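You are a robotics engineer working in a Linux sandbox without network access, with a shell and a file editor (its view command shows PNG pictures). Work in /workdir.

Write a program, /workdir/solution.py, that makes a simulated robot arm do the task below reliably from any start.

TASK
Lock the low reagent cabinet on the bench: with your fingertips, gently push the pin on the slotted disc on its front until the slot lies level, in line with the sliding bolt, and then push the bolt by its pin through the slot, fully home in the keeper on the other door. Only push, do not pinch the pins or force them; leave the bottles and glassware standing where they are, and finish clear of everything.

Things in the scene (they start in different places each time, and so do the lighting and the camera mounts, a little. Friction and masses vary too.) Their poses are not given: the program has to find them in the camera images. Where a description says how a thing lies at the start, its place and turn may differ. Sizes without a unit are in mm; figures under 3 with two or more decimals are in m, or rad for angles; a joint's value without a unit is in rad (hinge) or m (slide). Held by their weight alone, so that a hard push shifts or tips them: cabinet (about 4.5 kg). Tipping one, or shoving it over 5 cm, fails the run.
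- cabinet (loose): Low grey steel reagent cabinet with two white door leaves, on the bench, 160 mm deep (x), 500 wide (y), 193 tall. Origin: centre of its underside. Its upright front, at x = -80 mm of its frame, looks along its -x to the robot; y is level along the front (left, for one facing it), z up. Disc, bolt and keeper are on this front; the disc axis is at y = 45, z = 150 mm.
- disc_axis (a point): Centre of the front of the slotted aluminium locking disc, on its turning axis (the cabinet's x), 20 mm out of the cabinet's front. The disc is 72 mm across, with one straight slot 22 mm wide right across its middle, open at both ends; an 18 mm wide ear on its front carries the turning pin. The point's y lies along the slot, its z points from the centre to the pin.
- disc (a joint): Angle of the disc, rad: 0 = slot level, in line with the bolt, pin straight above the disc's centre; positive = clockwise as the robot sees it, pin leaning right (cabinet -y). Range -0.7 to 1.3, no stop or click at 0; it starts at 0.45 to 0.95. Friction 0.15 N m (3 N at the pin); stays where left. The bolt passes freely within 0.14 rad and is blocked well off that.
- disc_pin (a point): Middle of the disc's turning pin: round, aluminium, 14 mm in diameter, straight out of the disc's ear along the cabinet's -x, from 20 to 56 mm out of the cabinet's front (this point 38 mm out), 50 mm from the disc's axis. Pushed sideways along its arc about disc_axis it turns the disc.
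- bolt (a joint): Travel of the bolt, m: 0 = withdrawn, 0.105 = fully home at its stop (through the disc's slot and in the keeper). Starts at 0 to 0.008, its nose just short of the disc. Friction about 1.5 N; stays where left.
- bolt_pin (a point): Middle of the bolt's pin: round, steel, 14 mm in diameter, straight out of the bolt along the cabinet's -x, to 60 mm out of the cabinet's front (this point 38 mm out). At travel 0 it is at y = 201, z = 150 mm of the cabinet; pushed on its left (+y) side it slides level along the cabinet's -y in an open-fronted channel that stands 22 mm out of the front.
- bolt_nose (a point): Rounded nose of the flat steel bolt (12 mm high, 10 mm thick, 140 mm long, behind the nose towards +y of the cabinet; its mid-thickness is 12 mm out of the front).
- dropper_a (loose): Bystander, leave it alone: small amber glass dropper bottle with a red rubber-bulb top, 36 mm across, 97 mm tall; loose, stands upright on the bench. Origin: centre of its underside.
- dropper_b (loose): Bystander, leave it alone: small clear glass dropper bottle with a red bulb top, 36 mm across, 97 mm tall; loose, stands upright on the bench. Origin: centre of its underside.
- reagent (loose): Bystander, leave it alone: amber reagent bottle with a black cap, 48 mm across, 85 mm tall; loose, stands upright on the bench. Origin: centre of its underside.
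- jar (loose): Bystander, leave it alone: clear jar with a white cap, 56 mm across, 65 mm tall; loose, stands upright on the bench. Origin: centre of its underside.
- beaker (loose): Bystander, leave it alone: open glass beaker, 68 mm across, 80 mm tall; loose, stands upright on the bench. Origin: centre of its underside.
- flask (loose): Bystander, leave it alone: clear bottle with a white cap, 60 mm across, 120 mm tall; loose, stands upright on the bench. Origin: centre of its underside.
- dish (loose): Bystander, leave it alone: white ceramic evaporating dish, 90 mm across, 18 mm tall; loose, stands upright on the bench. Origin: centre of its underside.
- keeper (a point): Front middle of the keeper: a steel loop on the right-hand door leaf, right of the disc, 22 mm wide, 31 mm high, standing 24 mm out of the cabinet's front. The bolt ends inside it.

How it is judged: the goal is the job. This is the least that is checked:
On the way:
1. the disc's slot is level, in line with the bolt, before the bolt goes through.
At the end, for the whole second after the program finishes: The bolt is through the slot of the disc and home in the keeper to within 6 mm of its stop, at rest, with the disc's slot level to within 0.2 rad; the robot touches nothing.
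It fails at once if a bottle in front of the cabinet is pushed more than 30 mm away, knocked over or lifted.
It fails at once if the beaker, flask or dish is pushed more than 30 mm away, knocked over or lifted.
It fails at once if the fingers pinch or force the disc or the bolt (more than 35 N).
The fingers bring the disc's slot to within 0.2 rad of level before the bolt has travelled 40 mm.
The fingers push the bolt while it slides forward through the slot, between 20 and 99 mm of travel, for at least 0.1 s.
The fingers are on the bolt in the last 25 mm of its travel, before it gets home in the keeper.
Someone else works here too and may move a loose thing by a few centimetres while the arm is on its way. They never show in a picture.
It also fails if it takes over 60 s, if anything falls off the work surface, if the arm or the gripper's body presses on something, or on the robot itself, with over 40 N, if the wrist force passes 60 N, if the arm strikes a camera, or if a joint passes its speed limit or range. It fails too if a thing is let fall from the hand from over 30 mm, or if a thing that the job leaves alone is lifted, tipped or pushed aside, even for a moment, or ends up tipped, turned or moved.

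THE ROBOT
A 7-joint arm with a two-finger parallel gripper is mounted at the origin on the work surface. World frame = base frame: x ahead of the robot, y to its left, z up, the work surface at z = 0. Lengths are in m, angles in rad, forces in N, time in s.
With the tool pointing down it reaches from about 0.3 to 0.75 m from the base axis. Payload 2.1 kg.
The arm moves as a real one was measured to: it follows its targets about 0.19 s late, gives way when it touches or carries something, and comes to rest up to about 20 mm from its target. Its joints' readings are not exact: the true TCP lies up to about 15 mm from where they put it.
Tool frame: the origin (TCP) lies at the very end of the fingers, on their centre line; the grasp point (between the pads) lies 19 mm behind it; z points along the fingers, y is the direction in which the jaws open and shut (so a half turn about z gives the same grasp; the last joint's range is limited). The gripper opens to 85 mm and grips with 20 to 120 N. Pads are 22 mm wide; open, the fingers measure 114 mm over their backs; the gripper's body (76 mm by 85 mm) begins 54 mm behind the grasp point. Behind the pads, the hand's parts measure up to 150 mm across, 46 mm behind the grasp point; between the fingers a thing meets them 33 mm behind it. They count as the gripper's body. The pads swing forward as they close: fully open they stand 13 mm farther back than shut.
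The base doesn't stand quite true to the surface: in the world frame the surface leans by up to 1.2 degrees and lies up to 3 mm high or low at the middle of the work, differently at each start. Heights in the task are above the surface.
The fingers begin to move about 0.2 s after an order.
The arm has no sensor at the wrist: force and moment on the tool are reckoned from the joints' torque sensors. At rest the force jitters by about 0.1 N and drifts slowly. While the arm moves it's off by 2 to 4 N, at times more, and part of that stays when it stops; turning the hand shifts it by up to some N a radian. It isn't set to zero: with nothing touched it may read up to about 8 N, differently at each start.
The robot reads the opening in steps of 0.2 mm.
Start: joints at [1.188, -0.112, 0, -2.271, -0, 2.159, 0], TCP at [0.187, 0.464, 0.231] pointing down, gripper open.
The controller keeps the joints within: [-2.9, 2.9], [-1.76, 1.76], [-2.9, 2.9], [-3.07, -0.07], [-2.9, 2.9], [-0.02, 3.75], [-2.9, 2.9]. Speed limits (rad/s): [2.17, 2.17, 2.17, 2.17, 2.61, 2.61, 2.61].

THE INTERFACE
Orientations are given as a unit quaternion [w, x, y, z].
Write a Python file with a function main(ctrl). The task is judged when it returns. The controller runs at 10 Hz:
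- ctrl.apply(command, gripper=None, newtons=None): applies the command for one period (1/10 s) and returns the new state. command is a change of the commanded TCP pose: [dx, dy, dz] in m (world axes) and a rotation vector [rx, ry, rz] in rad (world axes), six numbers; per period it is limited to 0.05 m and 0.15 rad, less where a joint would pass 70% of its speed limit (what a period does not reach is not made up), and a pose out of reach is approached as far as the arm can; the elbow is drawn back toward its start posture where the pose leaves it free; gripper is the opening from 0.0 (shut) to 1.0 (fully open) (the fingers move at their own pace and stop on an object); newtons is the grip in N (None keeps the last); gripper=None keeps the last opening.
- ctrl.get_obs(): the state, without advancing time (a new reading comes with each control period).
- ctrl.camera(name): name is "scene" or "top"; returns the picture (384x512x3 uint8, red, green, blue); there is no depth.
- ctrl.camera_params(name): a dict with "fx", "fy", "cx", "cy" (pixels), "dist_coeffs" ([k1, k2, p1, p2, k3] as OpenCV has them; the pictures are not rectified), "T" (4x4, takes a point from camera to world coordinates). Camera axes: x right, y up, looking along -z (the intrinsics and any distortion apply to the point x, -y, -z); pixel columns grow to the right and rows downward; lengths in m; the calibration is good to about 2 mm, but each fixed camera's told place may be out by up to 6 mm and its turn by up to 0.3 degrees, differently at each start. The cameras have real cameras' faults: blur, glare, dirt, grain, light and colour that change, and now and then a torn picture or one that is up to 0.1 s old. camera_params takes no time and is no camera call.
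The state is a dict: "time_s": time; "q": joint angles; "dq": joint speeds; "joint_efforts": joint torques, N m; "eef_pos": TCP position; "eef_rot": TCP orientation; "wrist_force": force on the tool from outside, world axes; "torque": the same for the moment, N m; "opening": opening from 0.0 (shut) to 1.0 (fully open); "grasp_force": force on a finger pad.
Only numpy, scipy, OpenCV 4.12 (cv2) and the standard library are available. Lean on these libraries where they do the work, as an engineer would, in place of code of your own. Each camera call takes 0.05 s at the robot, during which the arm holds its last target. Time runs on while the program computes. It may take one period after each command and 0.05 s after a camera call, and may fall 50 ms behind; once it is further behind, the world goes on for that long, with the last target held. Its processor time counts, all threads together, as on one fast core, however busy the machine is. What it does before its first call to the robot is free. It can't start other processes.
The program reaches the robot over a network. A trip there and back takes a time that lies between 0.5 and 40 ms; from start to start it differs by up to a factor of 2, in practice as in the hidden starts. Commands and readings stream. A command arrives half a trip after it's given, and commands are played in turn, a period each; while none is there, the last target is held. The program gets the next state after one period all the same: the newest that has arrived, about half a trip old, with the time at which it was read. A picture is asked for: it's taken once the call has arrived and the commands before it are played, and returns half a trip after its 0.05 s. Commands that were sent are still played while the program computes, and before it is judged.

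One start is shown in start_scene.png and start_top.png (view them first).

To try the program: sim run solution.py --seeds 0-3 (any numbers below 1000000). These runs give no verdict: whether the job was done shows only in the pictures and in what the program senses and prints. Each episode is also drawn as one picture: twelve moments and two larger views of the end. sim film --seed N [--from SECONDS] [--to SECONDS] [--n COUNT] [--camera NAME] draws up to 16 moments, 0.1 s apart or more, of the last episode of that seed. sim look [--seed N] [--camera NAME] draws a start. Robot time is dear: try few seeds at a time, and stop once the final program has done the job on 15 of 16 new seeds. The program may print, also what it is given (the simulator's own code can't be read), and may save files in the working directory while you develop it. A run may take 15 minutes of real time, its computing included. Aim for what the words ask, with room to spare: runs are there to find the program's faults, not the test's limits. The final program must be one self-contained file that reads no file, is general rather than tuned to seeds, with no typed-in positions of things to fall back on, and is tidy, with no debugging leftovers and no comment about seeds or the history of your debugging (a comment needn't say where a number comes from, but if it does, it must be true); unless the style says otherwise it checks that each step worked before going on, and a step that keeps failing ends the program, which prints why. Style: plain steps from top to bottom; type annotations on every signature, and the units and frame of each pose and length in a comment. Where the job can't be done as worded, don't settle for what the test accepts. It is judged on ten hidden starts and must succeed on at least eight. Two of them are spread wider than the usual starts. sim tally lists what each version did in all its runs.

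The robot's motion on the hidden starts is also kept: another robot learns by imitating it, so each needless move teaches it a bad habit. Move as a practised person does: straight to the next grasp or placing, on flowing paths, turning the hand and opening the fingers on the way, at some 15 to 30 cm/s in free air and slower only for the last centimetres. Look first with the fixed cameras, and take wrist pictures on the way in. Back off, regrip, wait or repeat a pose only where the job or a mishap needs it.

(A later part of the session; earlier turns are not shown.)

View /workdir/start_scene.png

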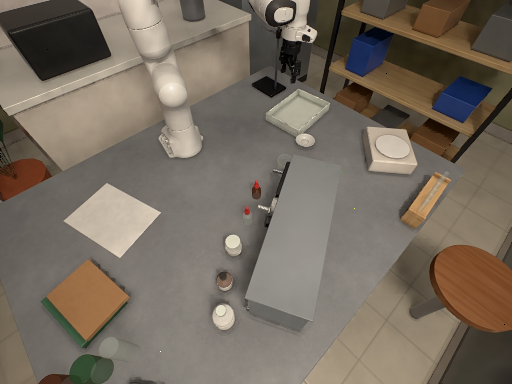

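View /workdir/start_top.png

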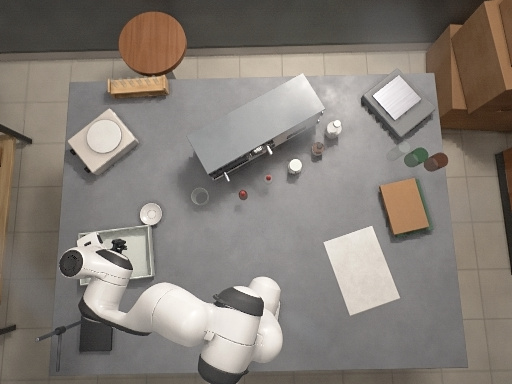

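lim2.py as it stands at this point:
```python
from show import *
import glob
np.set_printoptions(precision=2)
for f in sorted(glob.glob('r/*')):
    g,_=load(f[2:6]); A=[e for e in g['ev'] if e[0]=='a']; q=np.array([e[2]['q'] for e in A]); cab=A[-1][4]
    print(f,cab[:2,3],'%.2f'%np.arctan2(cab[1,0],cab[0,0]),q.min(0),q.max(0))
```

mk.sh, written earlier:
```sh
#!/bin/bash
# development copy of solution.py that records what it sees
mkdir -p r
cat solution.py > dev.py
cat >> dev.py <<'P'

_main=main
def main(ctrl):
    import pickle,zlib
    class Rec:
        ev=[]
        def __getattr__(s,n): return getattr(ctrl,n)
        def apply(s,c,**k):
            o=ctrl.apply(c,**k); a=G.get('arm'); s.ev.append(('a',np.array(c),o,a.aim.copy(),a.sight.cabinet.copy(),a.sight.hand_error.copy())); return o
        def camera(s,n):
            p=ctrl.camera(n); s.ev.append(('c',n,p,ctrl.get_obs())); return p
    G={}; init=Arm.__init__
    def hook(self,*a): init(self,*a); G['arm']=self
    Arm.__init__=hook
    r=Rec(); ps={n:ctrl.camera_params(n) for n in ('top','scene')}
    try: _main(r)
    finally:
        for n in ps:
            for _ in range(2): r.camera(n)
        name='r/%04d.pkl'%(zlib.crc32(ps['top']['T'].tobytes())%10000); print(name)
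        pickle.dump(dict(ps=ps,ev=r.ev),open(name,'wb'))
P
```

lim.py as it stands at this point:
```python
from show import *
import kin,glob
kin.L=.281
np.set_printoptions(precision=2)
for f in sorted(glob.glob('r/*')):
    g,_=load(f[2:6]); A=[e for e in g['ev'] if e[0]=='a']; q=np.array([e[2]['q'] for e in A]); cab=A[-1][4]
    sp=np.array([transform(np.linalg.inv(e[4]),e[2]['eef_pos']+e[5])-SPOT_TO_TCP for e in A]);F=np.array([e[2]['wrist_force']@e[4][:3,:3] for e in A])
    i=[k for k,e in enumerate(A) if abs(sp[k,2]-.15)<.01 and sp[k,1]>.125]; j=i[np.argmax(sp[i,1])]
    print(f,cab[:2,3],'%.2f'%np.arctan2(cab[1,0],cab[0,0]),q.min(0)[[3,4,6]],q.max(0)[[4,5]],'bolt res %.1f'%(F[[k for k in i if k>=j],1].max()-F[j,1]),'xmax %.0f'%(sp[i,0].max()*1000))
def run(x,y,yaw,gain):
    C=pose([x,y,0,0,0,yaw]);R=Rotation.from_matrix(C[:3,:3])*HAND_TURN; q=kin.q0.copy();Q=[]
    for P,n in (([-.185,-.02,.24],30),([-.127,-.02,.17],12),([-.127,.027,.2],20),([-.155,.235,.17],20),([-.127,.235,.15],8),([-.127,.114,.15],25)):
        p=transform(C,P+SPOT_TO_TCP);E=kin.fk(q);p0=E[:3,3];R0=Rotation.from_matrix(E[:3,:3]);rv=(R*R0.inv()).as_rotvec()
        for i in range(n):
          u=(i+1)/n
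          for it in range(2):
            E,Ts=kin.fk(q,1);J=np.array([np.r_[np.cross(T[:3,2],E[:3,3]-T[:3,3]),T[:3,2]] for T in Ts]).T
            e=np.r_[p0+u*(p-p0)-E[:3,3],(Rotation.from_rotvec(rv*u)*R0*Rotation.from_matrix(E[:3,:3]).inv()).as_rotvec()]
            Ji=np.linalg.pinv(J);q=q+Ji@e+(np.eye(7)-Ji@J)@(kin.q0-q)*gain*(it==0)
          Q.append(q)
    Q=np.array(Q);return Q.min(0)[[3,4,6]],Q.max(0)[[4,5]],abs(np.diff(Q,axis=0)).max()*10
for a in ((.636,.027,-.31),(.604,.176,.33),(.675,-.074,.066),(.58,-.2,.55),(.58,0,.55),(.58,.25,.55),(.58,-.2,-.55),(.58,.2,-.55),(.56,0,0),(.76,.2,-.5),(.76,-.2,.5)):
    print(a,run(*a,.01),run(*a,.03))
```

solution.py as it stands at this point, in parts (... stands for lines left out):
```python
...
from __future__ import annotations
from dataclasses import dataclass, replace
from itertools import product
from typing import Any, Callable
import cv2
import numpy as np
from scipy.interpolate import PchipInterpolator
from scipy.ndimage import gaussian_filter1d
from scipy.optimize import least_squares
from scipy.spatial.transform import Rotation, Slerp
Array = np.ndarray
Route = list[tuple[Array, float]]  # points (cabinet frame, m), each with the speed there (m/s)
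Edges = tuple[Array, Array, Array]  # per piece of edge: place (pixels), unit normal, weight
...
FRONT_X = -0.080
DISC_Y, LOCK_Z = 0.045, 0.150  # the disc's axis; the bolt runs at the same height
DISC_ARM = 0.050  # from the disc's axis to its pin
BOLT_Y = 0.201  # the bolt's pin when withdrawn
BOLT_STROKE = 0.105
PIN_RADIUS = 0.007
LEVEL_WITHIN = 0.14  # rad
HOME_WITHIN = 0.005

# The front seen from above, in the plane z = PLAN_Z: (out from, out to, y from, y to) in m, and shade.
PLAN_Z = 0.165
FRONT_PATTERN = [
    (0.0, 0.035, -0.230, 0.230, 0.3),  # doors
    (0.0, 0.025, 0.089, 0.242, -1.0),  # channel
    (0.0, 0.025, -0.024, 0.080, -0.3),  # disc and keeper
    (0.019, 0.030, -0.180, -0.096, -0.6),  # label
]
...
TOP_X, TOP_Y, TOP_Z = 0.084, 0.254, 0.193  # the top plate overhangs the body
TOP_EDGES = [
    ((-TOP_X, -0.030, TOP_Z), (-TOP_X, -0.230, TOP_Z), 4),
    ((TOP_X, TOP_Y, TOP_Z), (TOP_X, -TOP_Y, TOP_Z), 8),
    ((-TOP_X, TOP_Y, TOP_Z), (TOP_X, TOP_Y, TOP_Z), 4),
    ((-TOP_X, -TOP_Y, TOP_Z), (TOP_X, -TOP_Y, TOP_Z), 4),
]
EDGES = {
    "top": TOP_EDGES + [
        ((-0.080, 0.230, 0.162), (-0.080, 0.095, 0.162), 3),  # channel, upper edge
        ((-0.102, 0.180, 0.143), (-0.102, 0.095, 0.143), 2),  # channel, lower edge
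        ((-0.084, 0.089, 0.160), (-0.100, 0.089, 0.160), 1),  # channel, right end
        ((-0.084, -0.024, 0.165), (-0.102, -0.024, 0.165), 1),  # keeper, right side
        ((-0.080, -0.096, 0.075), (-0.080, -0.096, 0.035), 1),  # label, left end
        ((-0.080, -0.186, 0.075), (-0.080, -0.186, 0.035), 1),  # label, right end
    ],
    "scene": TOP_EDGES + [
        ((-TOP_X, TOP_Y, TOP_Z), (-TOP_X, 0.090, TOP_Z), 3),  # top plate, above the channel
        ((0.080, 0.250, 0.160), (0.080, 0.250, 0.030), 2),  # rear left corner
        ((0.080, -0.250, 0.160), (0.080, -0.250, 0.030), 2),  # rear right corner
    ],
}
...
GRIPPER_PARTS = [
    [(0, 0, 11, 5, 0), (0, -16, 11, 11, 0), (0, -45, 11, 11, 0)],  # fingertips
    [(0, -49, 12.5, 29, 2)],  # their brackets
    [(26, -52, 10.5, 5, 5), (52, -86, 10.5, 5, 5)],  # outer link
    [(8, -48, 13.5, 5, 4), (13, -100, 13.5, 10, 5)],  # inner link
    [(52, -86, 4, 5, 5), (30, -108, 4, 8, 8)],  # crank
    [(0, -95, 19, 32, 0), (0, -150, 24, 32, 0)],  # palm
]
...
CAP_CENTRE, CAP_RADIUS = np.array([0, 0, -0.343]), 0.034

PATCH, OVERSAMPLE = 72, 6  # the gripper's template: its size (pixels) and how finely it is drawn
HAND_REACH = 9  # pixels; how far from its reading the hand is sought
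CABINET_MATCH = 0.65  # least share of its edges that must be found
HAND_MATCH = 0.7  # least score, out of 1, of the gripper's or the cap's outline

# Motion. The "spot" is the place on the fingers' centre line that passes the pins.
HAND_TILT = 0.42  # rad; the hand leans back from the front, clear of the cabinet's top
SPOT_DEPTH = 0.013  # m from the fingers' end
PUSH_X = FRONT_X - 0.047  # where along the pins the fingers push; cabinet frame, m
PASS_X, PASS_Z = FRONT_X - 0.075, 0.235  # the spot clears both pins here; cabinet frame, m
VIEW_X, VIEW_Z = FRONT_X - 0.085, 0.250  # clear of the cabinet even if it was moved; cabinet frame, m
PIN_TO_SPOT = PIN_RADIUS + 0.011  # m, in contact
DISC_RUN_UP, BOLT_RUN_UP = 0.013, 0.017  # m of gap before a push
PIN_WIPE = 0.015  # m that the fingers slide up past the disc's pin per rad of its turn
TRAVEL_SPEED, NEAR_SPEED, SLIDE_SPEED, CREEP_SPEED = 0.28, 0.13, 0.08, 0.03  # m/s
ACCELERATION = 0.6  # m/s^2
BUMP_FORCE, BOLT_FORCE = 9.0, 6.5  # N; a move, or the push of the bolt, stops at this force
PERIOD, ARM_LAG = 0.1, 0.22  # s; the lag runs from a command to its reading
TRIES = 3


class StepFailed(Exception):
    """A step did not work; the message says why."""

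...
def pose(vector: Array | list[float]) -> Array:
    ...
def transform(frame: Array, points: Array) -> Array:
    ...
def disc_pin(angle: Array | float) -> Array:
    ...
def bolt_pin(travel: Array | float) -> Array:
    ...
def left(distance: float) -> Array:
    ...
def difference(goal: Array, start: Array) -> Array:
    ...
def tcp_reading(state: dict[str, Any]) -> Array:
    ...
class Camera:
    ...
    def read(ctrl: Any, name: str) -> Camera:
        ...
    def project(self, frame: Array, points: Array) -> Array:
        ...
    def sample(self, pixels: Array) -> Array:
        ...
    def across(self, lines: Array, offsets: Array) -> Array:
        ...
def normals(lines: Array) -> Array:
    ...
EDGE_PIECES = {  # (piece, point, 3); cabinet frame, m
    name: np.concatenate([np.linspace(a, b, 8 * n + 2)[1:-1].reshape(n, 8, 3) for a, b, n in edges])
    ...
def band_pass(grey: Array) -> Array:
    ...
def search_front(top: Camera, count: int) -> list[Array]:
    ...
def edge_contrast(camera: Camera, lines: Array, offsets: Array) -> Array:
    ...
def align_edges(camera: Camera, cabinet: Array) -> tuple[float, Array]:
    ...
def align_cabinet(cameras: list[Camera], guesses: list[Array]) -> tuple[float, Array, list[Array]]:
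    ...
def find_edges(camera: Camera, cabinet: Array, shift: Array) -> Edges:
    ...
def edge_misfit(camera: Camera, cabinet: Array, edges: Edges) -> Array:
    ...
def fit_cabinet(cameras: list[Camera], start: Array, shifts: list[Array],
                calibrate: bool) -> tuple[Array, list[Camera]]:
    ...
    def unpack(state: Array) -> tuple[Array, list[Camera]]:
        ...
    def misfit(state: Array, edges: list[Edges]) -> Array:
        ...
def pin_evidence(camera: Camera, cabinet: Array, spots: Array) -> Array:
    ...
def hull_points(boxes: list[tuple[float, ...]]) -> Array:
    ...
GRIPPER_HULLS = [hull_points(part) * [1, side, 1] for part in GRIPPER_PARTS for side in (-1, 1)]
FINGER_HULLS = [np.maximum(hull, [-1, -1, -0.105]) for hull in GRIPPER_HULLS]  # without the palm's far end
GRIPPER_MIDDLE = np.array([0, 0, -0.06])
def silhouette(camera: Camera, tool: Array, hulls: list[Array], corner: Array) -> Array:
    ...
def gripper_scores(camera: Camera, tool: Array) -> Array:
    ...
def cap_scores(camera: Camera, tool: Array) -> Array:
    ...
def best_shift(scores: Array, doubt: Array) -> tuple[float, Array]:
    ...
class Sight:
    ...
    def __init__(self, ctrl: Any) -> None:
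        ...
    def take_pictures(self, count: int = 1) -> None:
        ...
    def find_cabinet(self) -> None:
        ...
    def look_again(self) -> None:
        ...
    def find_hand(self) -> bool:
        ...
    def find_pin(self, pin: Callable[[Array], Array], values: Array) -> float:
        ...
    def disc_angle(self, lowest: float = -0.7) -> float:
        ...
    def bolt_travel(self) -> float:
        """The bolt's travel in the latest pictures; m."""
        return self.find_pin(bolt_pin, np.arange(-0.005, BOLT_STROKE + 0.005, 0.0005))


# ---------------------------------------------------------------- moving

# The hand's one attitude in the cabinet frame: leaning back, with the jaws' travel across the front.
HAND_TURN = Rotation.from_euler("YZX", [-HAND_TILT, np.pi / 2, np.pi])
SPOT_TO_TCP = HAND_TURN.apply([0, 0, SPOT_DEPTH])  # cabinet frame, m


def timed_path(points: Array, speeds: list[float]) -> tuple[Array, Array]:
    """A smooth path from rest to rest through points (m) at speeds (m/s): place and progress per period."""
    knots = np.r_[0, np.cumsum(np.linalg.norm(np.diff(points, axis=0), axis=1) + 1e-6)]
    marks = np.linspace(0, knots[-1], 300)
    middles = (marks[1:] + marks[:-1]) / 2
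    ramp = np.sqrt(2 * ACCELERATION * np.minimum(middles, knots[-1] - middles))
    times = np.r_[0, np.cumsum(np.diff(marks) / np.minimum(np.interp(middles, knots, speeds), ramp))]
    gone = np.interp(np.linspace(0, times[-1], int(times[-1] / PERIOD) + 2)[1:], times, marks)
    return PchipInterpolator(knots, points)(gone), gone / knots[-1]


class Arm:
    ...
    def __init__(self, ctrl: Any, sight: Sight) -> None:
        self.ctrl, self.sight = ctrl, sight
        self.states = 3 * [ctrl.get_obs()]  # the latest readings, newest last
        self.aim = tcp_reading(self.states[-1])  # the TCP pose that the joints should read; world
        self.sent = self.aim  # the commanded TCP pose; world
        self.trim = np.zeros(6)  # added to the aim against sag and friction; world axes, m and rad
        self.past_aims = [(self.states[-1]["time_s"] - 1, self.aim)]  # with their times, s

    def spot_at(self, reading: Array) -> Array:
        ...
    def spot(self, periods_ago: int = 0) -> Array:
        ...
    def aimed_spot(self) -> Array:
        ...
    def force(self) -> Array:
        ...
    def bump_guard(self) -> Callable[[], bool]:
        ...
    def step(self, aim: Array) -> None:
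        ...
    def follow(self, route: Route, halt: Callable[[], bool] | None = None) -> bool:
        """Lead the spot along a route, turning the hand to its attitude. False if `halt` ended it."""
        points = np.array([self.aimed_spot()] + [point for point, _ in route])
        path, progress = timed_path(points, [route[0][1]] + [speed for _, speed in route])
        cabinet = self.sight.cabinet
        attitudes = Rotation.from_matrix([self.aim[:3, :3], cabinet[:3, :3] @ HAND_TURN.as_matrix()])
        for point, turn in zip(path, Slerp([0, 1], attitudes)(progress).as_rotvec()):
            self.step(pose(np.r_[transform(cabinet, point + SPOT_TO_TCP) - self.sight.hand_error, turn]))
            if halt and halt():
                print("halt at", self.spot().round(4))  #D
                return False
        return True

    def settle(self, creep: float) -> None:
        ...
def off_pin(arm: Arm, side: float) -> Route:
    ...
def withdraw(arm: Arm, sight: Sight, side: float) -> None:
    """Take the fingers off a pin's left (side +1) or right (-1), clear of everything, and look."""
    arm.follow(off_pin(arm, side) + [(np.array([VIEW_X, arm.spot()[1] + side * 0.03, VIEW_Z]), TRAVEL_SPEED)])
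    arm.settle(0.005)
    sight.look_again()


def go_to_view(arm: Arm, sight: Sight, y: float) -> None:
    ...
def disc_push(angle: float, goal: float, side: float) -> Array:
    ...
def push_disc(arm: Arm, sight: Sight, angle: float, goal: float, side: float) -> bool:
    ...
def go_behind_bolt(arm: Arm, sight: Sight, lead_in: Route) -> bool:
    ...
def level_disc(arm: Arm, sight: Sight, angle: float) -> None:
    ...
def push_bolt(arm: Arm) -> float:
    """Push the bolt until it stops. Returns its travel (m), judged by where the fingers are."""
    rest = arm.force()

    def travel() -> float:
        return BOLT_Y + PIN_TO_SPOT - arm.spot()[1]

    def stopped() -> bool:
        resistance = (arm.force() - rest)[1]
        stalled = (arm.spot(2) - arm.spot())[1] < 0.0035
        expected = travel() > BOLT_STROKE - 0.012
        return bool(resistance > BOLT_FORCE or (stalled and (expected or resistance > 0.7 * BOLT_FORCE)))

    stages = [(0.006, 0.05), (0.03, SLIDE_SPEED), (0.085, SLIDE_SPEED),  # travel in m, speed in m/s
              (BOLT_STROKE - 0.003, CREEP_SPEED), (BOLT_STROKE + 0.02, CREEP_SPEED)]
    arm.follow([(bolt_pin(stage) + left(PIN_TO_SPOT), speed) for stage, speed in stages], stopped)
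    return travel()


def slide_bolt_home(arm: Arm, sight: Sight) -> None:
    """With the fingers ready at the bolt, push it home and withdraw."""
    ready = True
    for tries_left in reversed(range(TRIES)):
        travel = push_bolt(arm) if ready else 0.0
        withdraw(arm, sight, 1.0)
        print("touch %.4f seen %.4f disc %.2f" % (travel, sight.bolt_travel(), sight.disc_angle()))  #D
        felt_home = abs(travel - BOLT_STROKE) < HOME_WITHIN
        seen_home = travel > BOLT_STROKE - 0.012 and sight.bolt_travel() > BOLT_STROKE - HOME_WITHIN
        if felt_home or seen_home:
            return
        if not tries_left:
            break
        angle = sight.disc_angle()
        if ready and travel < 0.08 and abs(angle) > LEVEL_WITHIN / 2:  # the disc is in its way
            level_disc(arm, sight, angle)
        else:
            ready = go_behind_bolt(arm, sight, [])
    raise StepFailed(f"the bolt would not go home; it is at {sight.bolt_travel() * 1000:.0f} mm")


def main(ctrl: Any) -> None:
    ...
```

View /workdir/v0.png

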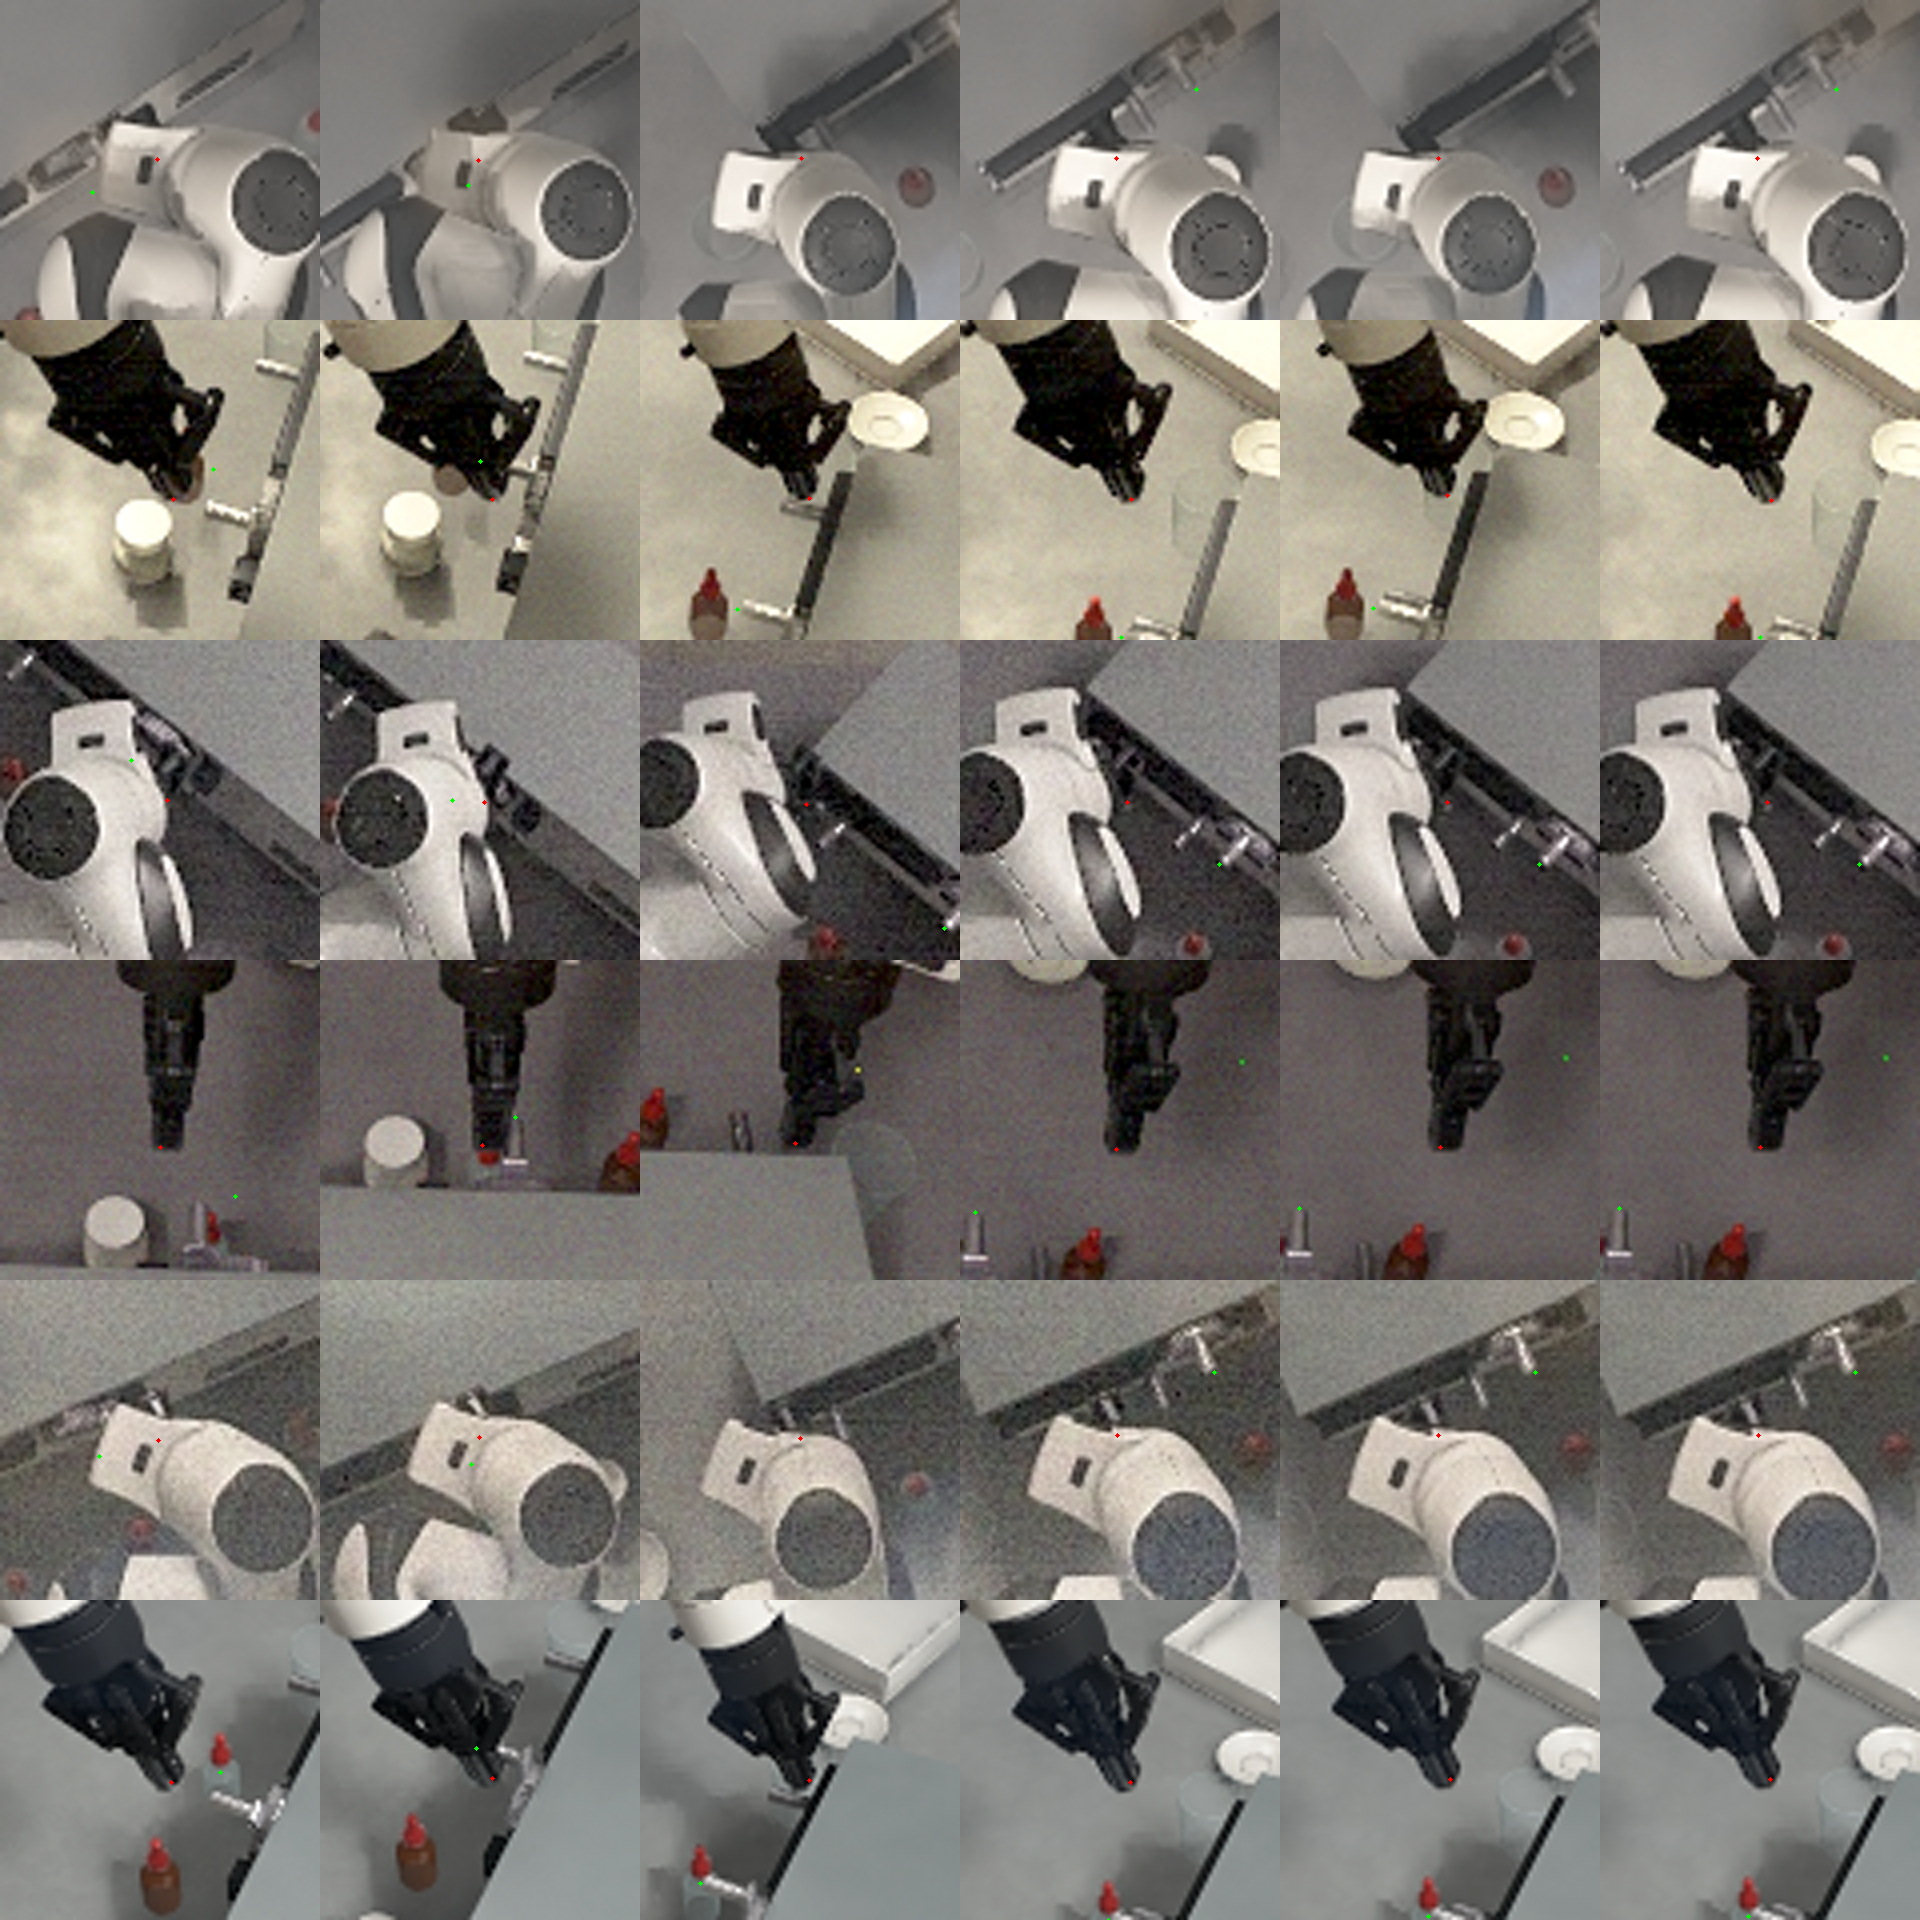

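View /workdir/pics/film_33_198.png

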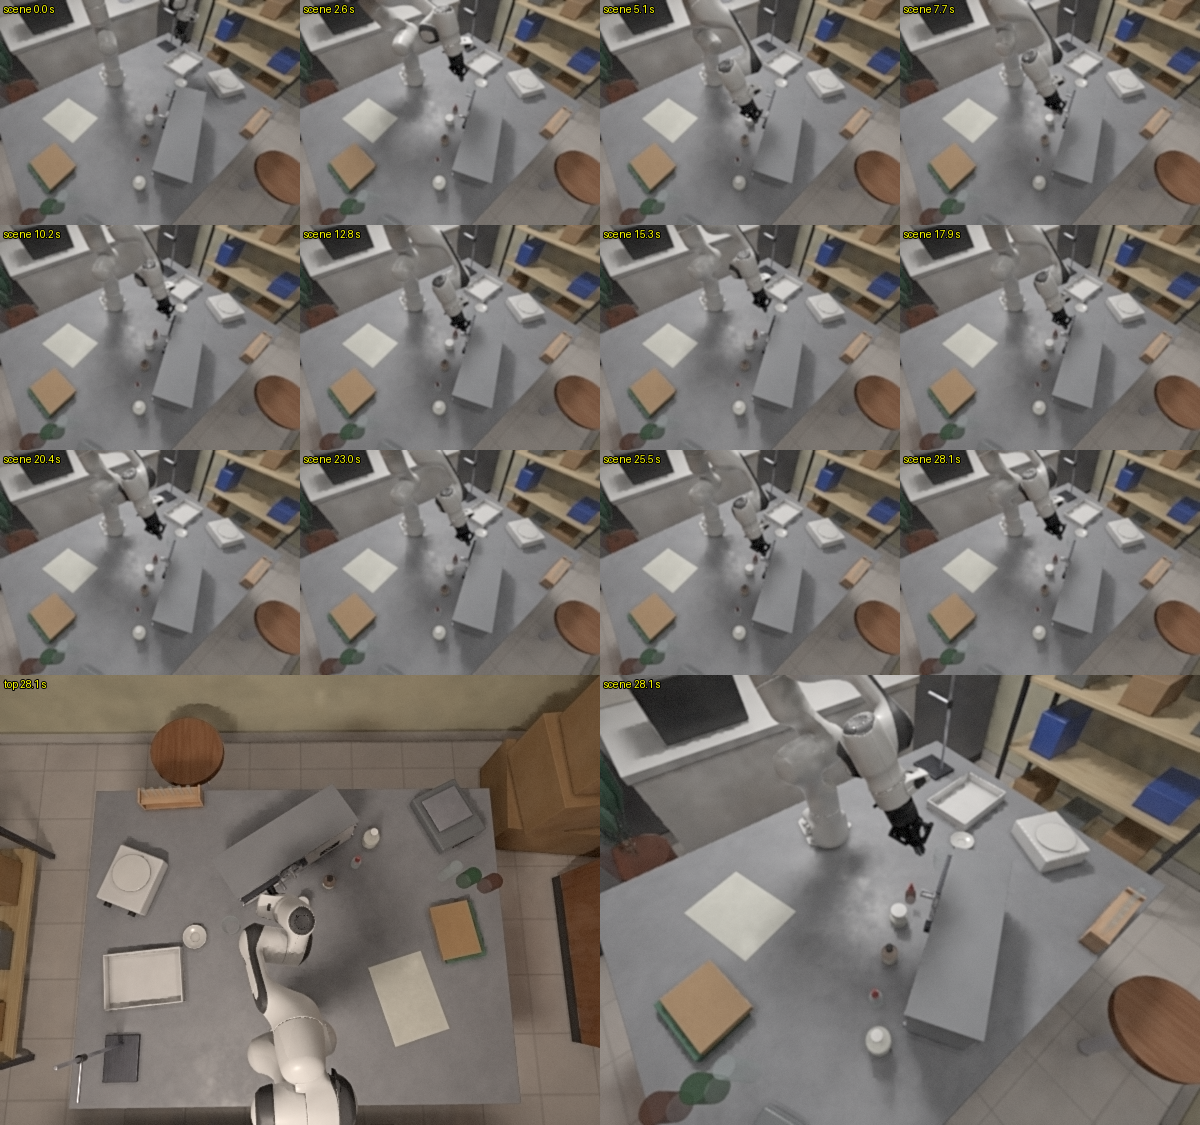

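```bash
cd /workdir; python3 - <<'E'
s=open('lim.py').read()
a=s.index("for f in sorted");b=s.index("def run")
s=s[:a]+s[b:]
s=s[:s.index("for a in ((")].replace("yaw,gain)","yaw,gain,tilt)").replace("*HAND_TURN","*Rotation.from_euler('YZX',[-tilt,np.pi/2,np.pi])").replace("[-.185,-.02,.24]","[-.165,-.02,.25]").replace("Q.min(0)[[3,4,6]],Q.max(0)[[4,5]],abs(np.diff(Q,axis=0)).max()*10","np.r_[Q.min(0)[[2,3,6]],Q.max(0)[[3,4]],abs(np.diff(Q,axis=0)).max()*10]")
s+='''
for g in (.05,.1,.2,.4): print(g,run(.667,.028,.58,g,.42),run(.6275,-.009,.41,g,.42))
for a in ((.667,.028,.58),(.64,-.05,.6),(.66,.05,.75),(.55,0,.3),(.67,-.17,-.68),(.73,.03,-.4),(.7,.05,-.6)):
    print(a,*[run(*a,.2,t) for t in (.42,.3,.22)])
'''
open('lim.py','w').write(s)
E
python3 lim.py
```

```text
0.05 [-1.72 -2.86 -2.05 -2.32 -0.02  0.83] [-1.53 -2.92 -1.8  -2.32 -0.02  0.74]
0.1 [-1.7  -2.87 -2.03 -2.32 -0.02  0.83] [-1.53 -2.92 -1.8  -2.32 -0.02  0.75]
0.2 [-1.68 -2.88 -2.01 -2.32 -0.02  0.82] [-1.54 -2.93 -1.81 -2.32 -0.02  0.75]
0.4 [-1.67 -2.88 -1.98 -2.32 -0.02  0.81] [-1.54 -2.93 -1.81 -2.32 -0.02  0.75]
(0.667, 0.028, 0.58) [-1.68 -2.88 -2.01 -2.32 -0.02  0.82] [-1.68 -2.8  -2.05 -2.25 -0.01  0.9 ] [-1.69 -2.74 -2.17 -2.2   0.1   1.07]
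(0.64, -0.05, 0.6) [-1.65 -2.98 -2.12 -2.32 -0.02  0.86] [-1.64 -2.91 -2.12 -2.26 -0.01  0.83] [-1.65 -2.85 -2.14 -2.21 -0.01  0.84]
(0.66, 0.05, 0.75) [-1.68 -2.93 -2.16 -2.25 -0.02  0.87] [-1.68 -2.85 -2.19 -2.19 -0.01  0.89] [-1.68 -2.8  -2.25 -2.14 -0.01  1.09]
(0.55, 0, 0.3) [-1.11 -3.04 -1.59 -2.32 -0.02  0.71] [-1.07 -2.96 -1.6  -2.32 -0.01  0.66] [-1.06 -2.9  -1.62 -2.32 -0.01  0.64]
(0.67, -0.17, -0.68) [-0.68 -2.63 -0.59 -1.78 -0.02  0.36] [-0.71 -2.61 -0.86 -1.69 -0.01  0.38] [-0.73 -2.59 -0.98 -1.62 -0.01  0.45]
(0.73, 0.03, -0.4) [-0.53 -2.47 -0.68 -1.59 -0.02  0.35] [-0.54 -2.45 -0.91 -1.49 -0.01  0.38] [-0.55 -2.43 -1.01 -1.4  -0.01  0.41]
(0.7, 0.05, -0.6) [-0.48 -2.41 -0.33 -1.31 -0.02  0.54] [-0.46 -2.4  -0.52 -1.21 -0.01  0.58] [-0.47 -2.39 -0.65 -1.12 -0.01  0.62]
```

```bash
cd /workdir; sed -i 's/@(kin.q0-q)\*gain/@((kin.q0-q)*[0,0,1,0,0,0,0])*gain/; s/(.05,.1,.2,.4)/(.03,.05,.1,.2)/; s/run(\*a,.2,t)/run(*a,.06,t)/' lim.py; python3 lim.py
```

```text
0.03 [-1.78 -2.92 -2.43 -2.32  0.36  0.94] [-1.45 -2.97 -2.01 -2.32  0.02  0.8 ]
0.05 [-1.81 -2.92 -2.61 -2.32  0.6   1.03] [-1.38 -2.98 -2.21 -2.32  0.31  0.86]
0.1 [-1.06 -2.89 -2.91 -2.32  0.75  1.32] [-1.   -2.96 -2.57 -2.32  0.55  1.01]
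0.2 [-0.69 -2.89 -2.86 -2.32  0.72  1.37] [-0.72 -2.96 -2.7  -2.32  0.61  1.2 ]
(0.667, 0.028, 0.58) [-1.84 -2.92 -2.64 -2.32  0.64  1.08] [-1.05 -2.82 -2.71 -2.29  0.54  1.27] [-0.93 -2.76 -2.57 -2.24  0.39  1.23]
(0.64, -0.05, 0.6) [-1.73 -3.04 -2.78 -2.33  0.53  0.99] [-1.85 -2.95 -2.59 -2.31  0.33  1.1 ] [-1.2  -2.89 -2.81 -2.25  0.47  1.33]
(0.66, 0.05, 0.75) [-1.87 -2.98 -2.84 -2.32  0.63  1.13] [-1.14 -2.88 -2.91 -2.22  0.6   1.53] [-0.96 -2.83 -2.76 -2.18  0.44  1.36]
(0.55, 0, 0.3) [-0.95 -3.09 -1.79 -2.32 -0.02  0.74] [-0.86 -2.99 -1.81 -2.32 -0.01  0.71] [-0.8  -2.92 -1.82 -2.32 -0.01  0.7 ]
(0.67, -0.17, -0.68) [-0.47 -2.64 -0.56 -1.76 -0.02  0.36] [-0.51 -2.61 -0.82 -1.68 -0.01  0.38] [-0.53 -2.59 -0.94 -1.62 -0.01  0.4 ]
(0.73, 0.03, -0.4) [-0.36 -2.47 -0.63 -1.58 -0.02  0.35] [-0.38 -2.45 -0.86 -1.48 -0.01  0.37] [-0.39 -2.43 -0.96 -1.4  -0.01  0.38]
(0.7, 0.05, -0.6) [-0.28 -2.41 -0.27 -1.3  -0.02  0.54] [-0.3  -2.4  -0.48 -1.2  -0.01  0.58] [-0.32 -2.39 -0.61 -1.12 -0.01  0.62]
```

```bash
cd /workdir; python3 - <<'E'
s=open('solution.py').read()
def rep(a,b):
    global s
    assert a in s,a
    s=s.replace(a,b)
rep("HAND_TILT = 0.42","HAND_TILT = 0.3")
rep("PIN_TO_SPOT = ","CLEAR_X, CLEAR_Z = FRONT_X - 0.120, 0.260  # the hand hides neither pin here; cabinet frame, m\nPIN_TO_SPOT = ")
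rep("[VIEW_X, arm.spot()[1] + side * 0.03, VIEW_Z]","[CLEAR_X, arm.spot()[1] + side * 0.03, CLEAR_Z]")
rep("ACCELERATION = 0.6  # m/s^2\n","ACCELERATION = 0.6  # m/s^2\nTURN_RATE = 1.1  # rad/s\n")
rep("# The hand's one attitude in the cabinet frame: leaning back, with the jaws' travel across the front.","# The hand's attitude in the cabinet frame: leaning back, with the jaws' travel across the front.")
rep('''def timed_path(points: Array, speeds: list[float]) -> tuple[Array, Array]:
    """A smooth path from rest to rest through points (m) at speeds (m/s): place and progress per period."""
    knots = np.r_[0, np.cumsum(np.linalg.norm(np.diff(points, axis=0), axis=1) + 1e-6)]
''','''def choose_attitude(cabinet: Array) -> Rotation:
    """HAND_TURN, or its half turn where the cabinet's pose (world) would use up the last joint's range."""
    x, y, _ = transform(cabinet, disc_pin(0.0))
    skew = np.arctan2(cabinet[1, 0], cabinet[0, 0]) - np.arctan2(y, x)  # from facing the base, rad
    return HAND_TURN * Rotation.from_euler("z", np.pi if skew > 0.4 else 0.0)


def timed_path(points: Array, speeds: list[float], turn: float) -> tuple[Array, Array]:
    """A smooth path from rest to rest through points (m) at speeds (m/s), with time for a turn (rad).

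    Returns the place and the share of the way gone for each period.
    """
    knots = np.r_[0, np.cumsum(np.linalg.norm(np.diff(points, axis=0), axis=1) + 1e-6)]
    speeds = np.minimum(speeds, TURN_RATE * knots[-1] / (turn + 1e-9))
''')
rep('''        path, progress = timed_path(points, [route[0][1]] + [speed for _, speed in route])
        cabinet = self.sight.cabinet
        attitudes = Rotation.from_matrix([self.aim[:3, :3], cabinet[:3, :3] @ HAND_TURN.as_matrix()])
''','''        cabinet = self.sight.cabinet
        attitudes = Rotation.from_matrix([self.aim[:3, :3], cabinet[:3, :3] @ self.attitude.as_matrix()])
        speeds = [route[0][1]] + [speed for _, speed in route]
        path, progress = timed_path(points, speeds, (attitudes[1] * attitudes[0].inv()).magnitude())
''')
rep("        self.states = 3 *","        self.attitude = choose_attitude(sight.cabinet)  # of the hand; cabinet frame\n        self.states = 3 *")
rep('''"""Push the bolt until it stops. Returns its travel (m), judged by where the fingers are."""''','''"""Push the bolt until it stops. Returns the travel (m) at which it was felt to, or infinity."""''')
rep('''    arm.follow([(bolt_pin(stage) + left(PIN_TO_SPOT), speed) for stage, speed in stages], stopped)
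    return travel()''','''    route = [(bolt_pin(stage) + left(PIN_TO_SPOT), speed) for stage, speed in stages]
    return np.inf if arm.follow(route, stopped) else travel()''')
rep("arm.spot())[1] < 0.0035\n        expected = travel() > BOLT_STROKE - 0.012","arm.spot())[1] < 0.003\n        expected = travel() > BOLT_STROKE - NEAR_HOME")
rep("felt_home = abs(travel - BOLT_STROKE) < HOME_WITHIN","felt_home = -HOME_WITHIN < travel - BOLT_STROKE < NEAR_HOME")
rep("travel > BOLT_STROKE - 0.012 and","travel > BOLT_STROKE - NEAR_HOME and")
rep("HOME_WITHIN = 0.005\n","HOME_WITHIN = 0.004\nNEAR_HOME = 0.012  # this near the end of its stroke only its stop can halt the bolt\n")
open('solution.py','w').write(s)
E
./mk.sh; rm r/*;  for s in 198 203 128 137 105; do sim run dev.py --seeds $s | grep -v "^1 run"; done; python3 lim2.py
```

```text
seed 198: ran (15.84 s, 0.38 s of it while the program computed)
  peaks (forces smoothed over 0.04 s; joint_speed as a share of its limit): {'wrist_N': 5.85, 'joint_speed': 0.4}
  printed:
    first 0.9485044173129937
      cab [0.6673 0.0282 0.0064] [ 0.016 -0.01   0.579]
    disc 0.63
    look t=3.9 share 0.87 moved [-0.1 -0.  -0.7]
      hand top 1.03 [-1.9 -0.3] [ 3.5  3.7 -0.3]  hand scene 0.88 [ 0.2 -0.6] [3.5 4.2 1.4]
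    look t=7.2 share 0.84 moved [-0.1  0.   1.4]
      hand top 1.06 [0.2 0.7] [2.1 4.7 0.8]  hand scene 0.85 [-0.3  0.3] [1.9 4.3 0.1]
    disc end [-1.3  1.1  1.4]
    look t=10.1 share 0.88 moved [ 0.2  0.1 -1.6]
      hand top 1.02 [0.2 1.3] [-0.7  5.6 -0.6]  hand scene 0.93 [-1.2 -0.2] [-2.2  5.3 -0.1]
    disc -0.1
    halt at [-0.1262  0.1097  0.149 ]
    look t=14.2 share 0.88 moved [-0.1 -0.1  1.2]
    touch 0.1093 seen 0.1070 disc -0.12
    Locked: the bolt is home.
    r/5600.pkl
seed 198 drawn, picture: /workdir/pics/film_36_198.png
seed 203: ran (15.05 s, 0.42 s of it while the program computed)
  peaks (forces smoothed over 0.04 s; joint_speed as a share of its limit): {'wrist_N': 6.92, 'joint_speed': 0.46}
  printed:
    first 0.9002750193770792
      cab [0.5775 0.0217 0.0026] [-0.005 -0.018  0.318]
    disc 0.48
    look t=3.5 share 0.91 moved [ 0.4 -0.3 -1.9]
      hand top 0.98 [-0.8  0.6] [-0.6  2.4 -0.2]  hand scene 0.87 [ 0.4 -0.7] [-0.3  3.   1.9]
    look t=6.4 share 0.91 moved [ 0.1  0.4 -0.7]
      hand top 1.02 [ 0.2 -0.2] [-0.   2.5  2. ]  hand scene 0.88 [0.2 0.4] [0.3 2.4 0.8]
    disc end [ 3.6 -1.5  2.2]
    look t=9.2 share 0.92 moved [-0.6 -0.5  5.6]
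      hand top 1.02 [0.7 1.2] [-2.7  1.9  0.2]  hand scene 0.89 [-0.6  0.4] [-3.1  1.5 -0.9]
    disc -0.12
    halt at [-0.1294  0.1116  0.1516]
    look t=13.4 share 0.92 moved [ 0.2  0.4 -3.3]
    touch 0.1074 seen 0.1055 disc -0.27
    Locked: the bolt is home.
    r/5351.pkl
seed 203 drawn, picture: /workdir/pics/film_37_203.png
seed 128: ran (16.04 s, 0.36 s of it while the program computed)
  peaks (forces smoothed over 0.04 s; joint_speed as a share of its limit): {'wrist_N': 6.44, 'joint_speed': 0.4}
  printed:
    first 0.9116625951257984
      cab [ 0.6764  0.0287 -0.0023] [0.008 0.003 0.507]
    disc 0.67
    look t=3.9 share 0.82 moved [ 0.1  0.1 -0.1]
      hand top 1.02 [-1.3  0.2] [ 1.3  3.2 -0.5]  hand scene 0.82 [ 0.9 -0.4] [2.4 4.  0.6]
    look t=7.2 share 0.83 moved [-0.1 -0.2  0.2]
      hand top 1.03 [0.7 0.2] [1.3 2.8 0.7]  hand scene 0.80 [-0.1  0.1] [1.2 2.8 0.6]
    disc end [ 0.5 -0.6  2.6]
    look t=10.0 share 0.85 moved [ 0.1  0.1 -1.1]
      hand top 1.04 [0.8 1.2] [-2.   2.5 -0.1]  hand scene 0.84 [-0.3  0.3] [-2.2  2.3 -0.9]
    disc -0.11
    halt at [-0.1265  0.1073  0.1508]
    look t=14.4 share 0.86 moved [0.1 0.2 0.2]
    touch 0.1117 seen 0.1070 disc -0.11
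    Locked: the bolt is home.
    r/1087.pkl
seed 128 drawn, picture: /workdir/pics/film_38_128.png
seed 137: ran (15.07 s, 0.47 s of it while the program computed)
  peaks (forces smoothed over 0.04 s; joint_speed as a share of its limit): {'wrist_N': 5.55, 'joint_speed': 0.38}
  printed:
    first 0.9737378912070564
      cab [ 0.6244 -0.1376 -0.0022] [ 0.004  0.013 -0.641]
    disc 0.6
    look t=3.6 share 0.98 moved [ 0.   0.1 -0.2]
      hand top 1.04 [-0.8  1.7] [-4.8 -0.8 -1. ]  hand scene 0.80 [-0.4  1.2] [-4.  -1.3 -4.5]
    look t=6.7 share 0.97 moved [ 0.1 -0.2 -0.3]
      hand top 1.05 [-0.3  0.2] [-4.7 -0.9 -4.7]  hand scene 0.75 [-0.4  0.2] [-4.6 -1.5 -5. ]
    disc end [-0.2 -0.7 -1. ]
    look t=9.4 share 0.97 moved [-0.   0.2  1.8]
      hand top 0.96 [-0.4 -0.3] [-4.7 -0.3 -4.6]  hand scene 0.79 [-1.3 -0.2] [-5.3 -2.1 -4.1]
    disc 0.02
    halt at [-0.1286  0.1148  0.1518]
    look t=13.4 share 0.98 moved [ 0.1 -0.1 -1. ]
    touch 0.1042 seen 0.1045 disc 0.03
    Locked: the bolt is home.
    r/8698.pkl
seed 137 drawn, picture: /workdir/pics/film_39_137.png
seed 105: ran (15.07 s, 0.39 s of it while the program computed)
  peaks (forces smoothed over 0.04 s; joint_speed as a share of its limit): {'wrist_N': 4.22, 'joint_speed': 0.36}
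  printed:
    first 0.9885085238411601
      cab [0.7277 0.065  0.0009] [0.002 0.009 0.122]
    disc 0.62
    look t=3.7 share 0.98 moved [-0. -0. -0.]
      hand top 1.03 [-2.2 -0.7] [2.2 5.5 0.6]  hand scene 0.82 [0.3 0.6] [ 3.   5.7 -1.3]
    look t=6.8 share 0.97 moved [-0.   0.1  0.1]
      hand top 1.04 [0.3 0.3] [ 2.3  5.  -1.6]  hand scene 0.81 [-0.2  0.4] [ 2.5  4.8 -2.6]
    disc end [ 1.4 -1.1  0.3]
    look t=9.5 share 0.98 moved [0.  0.  0.3]
      hand top 1.01 [-0.7 -0.2] [ 2.9  6.2 -2.2]  hand scene 0.82 [-1.2  0.2] [ 1.8  5.4 -2.7]
    disc -0.08
    halt at [-0.1281  0.1106  0.1513]
    look t=13.5 share 0.99 moved [-0.1 -0.1  0.8]
    touch 0.1084 seen 0.1095 disc -0.09
    Locked: the bolt is home.
    r/2849.pkl
seed 105 drawn, picture: /workdir/pics/film_40_105.png
r/1087.pkl [0.68 0.03] 0.51 [-0.01 -0.57 -0.41 -2.79 -0.01  2.16 -0.  ] [ 1.19  0.1   0.2  -2.27  0.41  2.85  1.22]
r/2849.pkl [0.73 0.06] 0.12 [ 0.25 -0.42 -0.56 -2.49 -0.27  2.14 -1.76] [ 1.19  0.28  0.1  -2.12  0.15  2.74 -0.  ]
r/5351.pkl [0.58 0.02] 0.32 [ 0.21 -0.93 -0.72 -2.97 -0.54  2.12 -1.89] [ 1.19 -0.1   0.25 -2.27  0.05  2.9   0.  ]
r/5600.pkl [0.67 0.03] 0.58 [-0.03 -0.59 -0.44 -2.86 -0.01  2.16  0.  ] [ 1.19  0.08  0.17 -2.27  0.44  2.83  1.03]
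r/8698.pkl [ 0.62 -0.14] -0.64 [ 0.06 -0.57 -0.4  -2.61 -0.45  2.06 -0.76] [ 1.19  0.43  0.09 -1.84  0.    2.65  0.  ]
```

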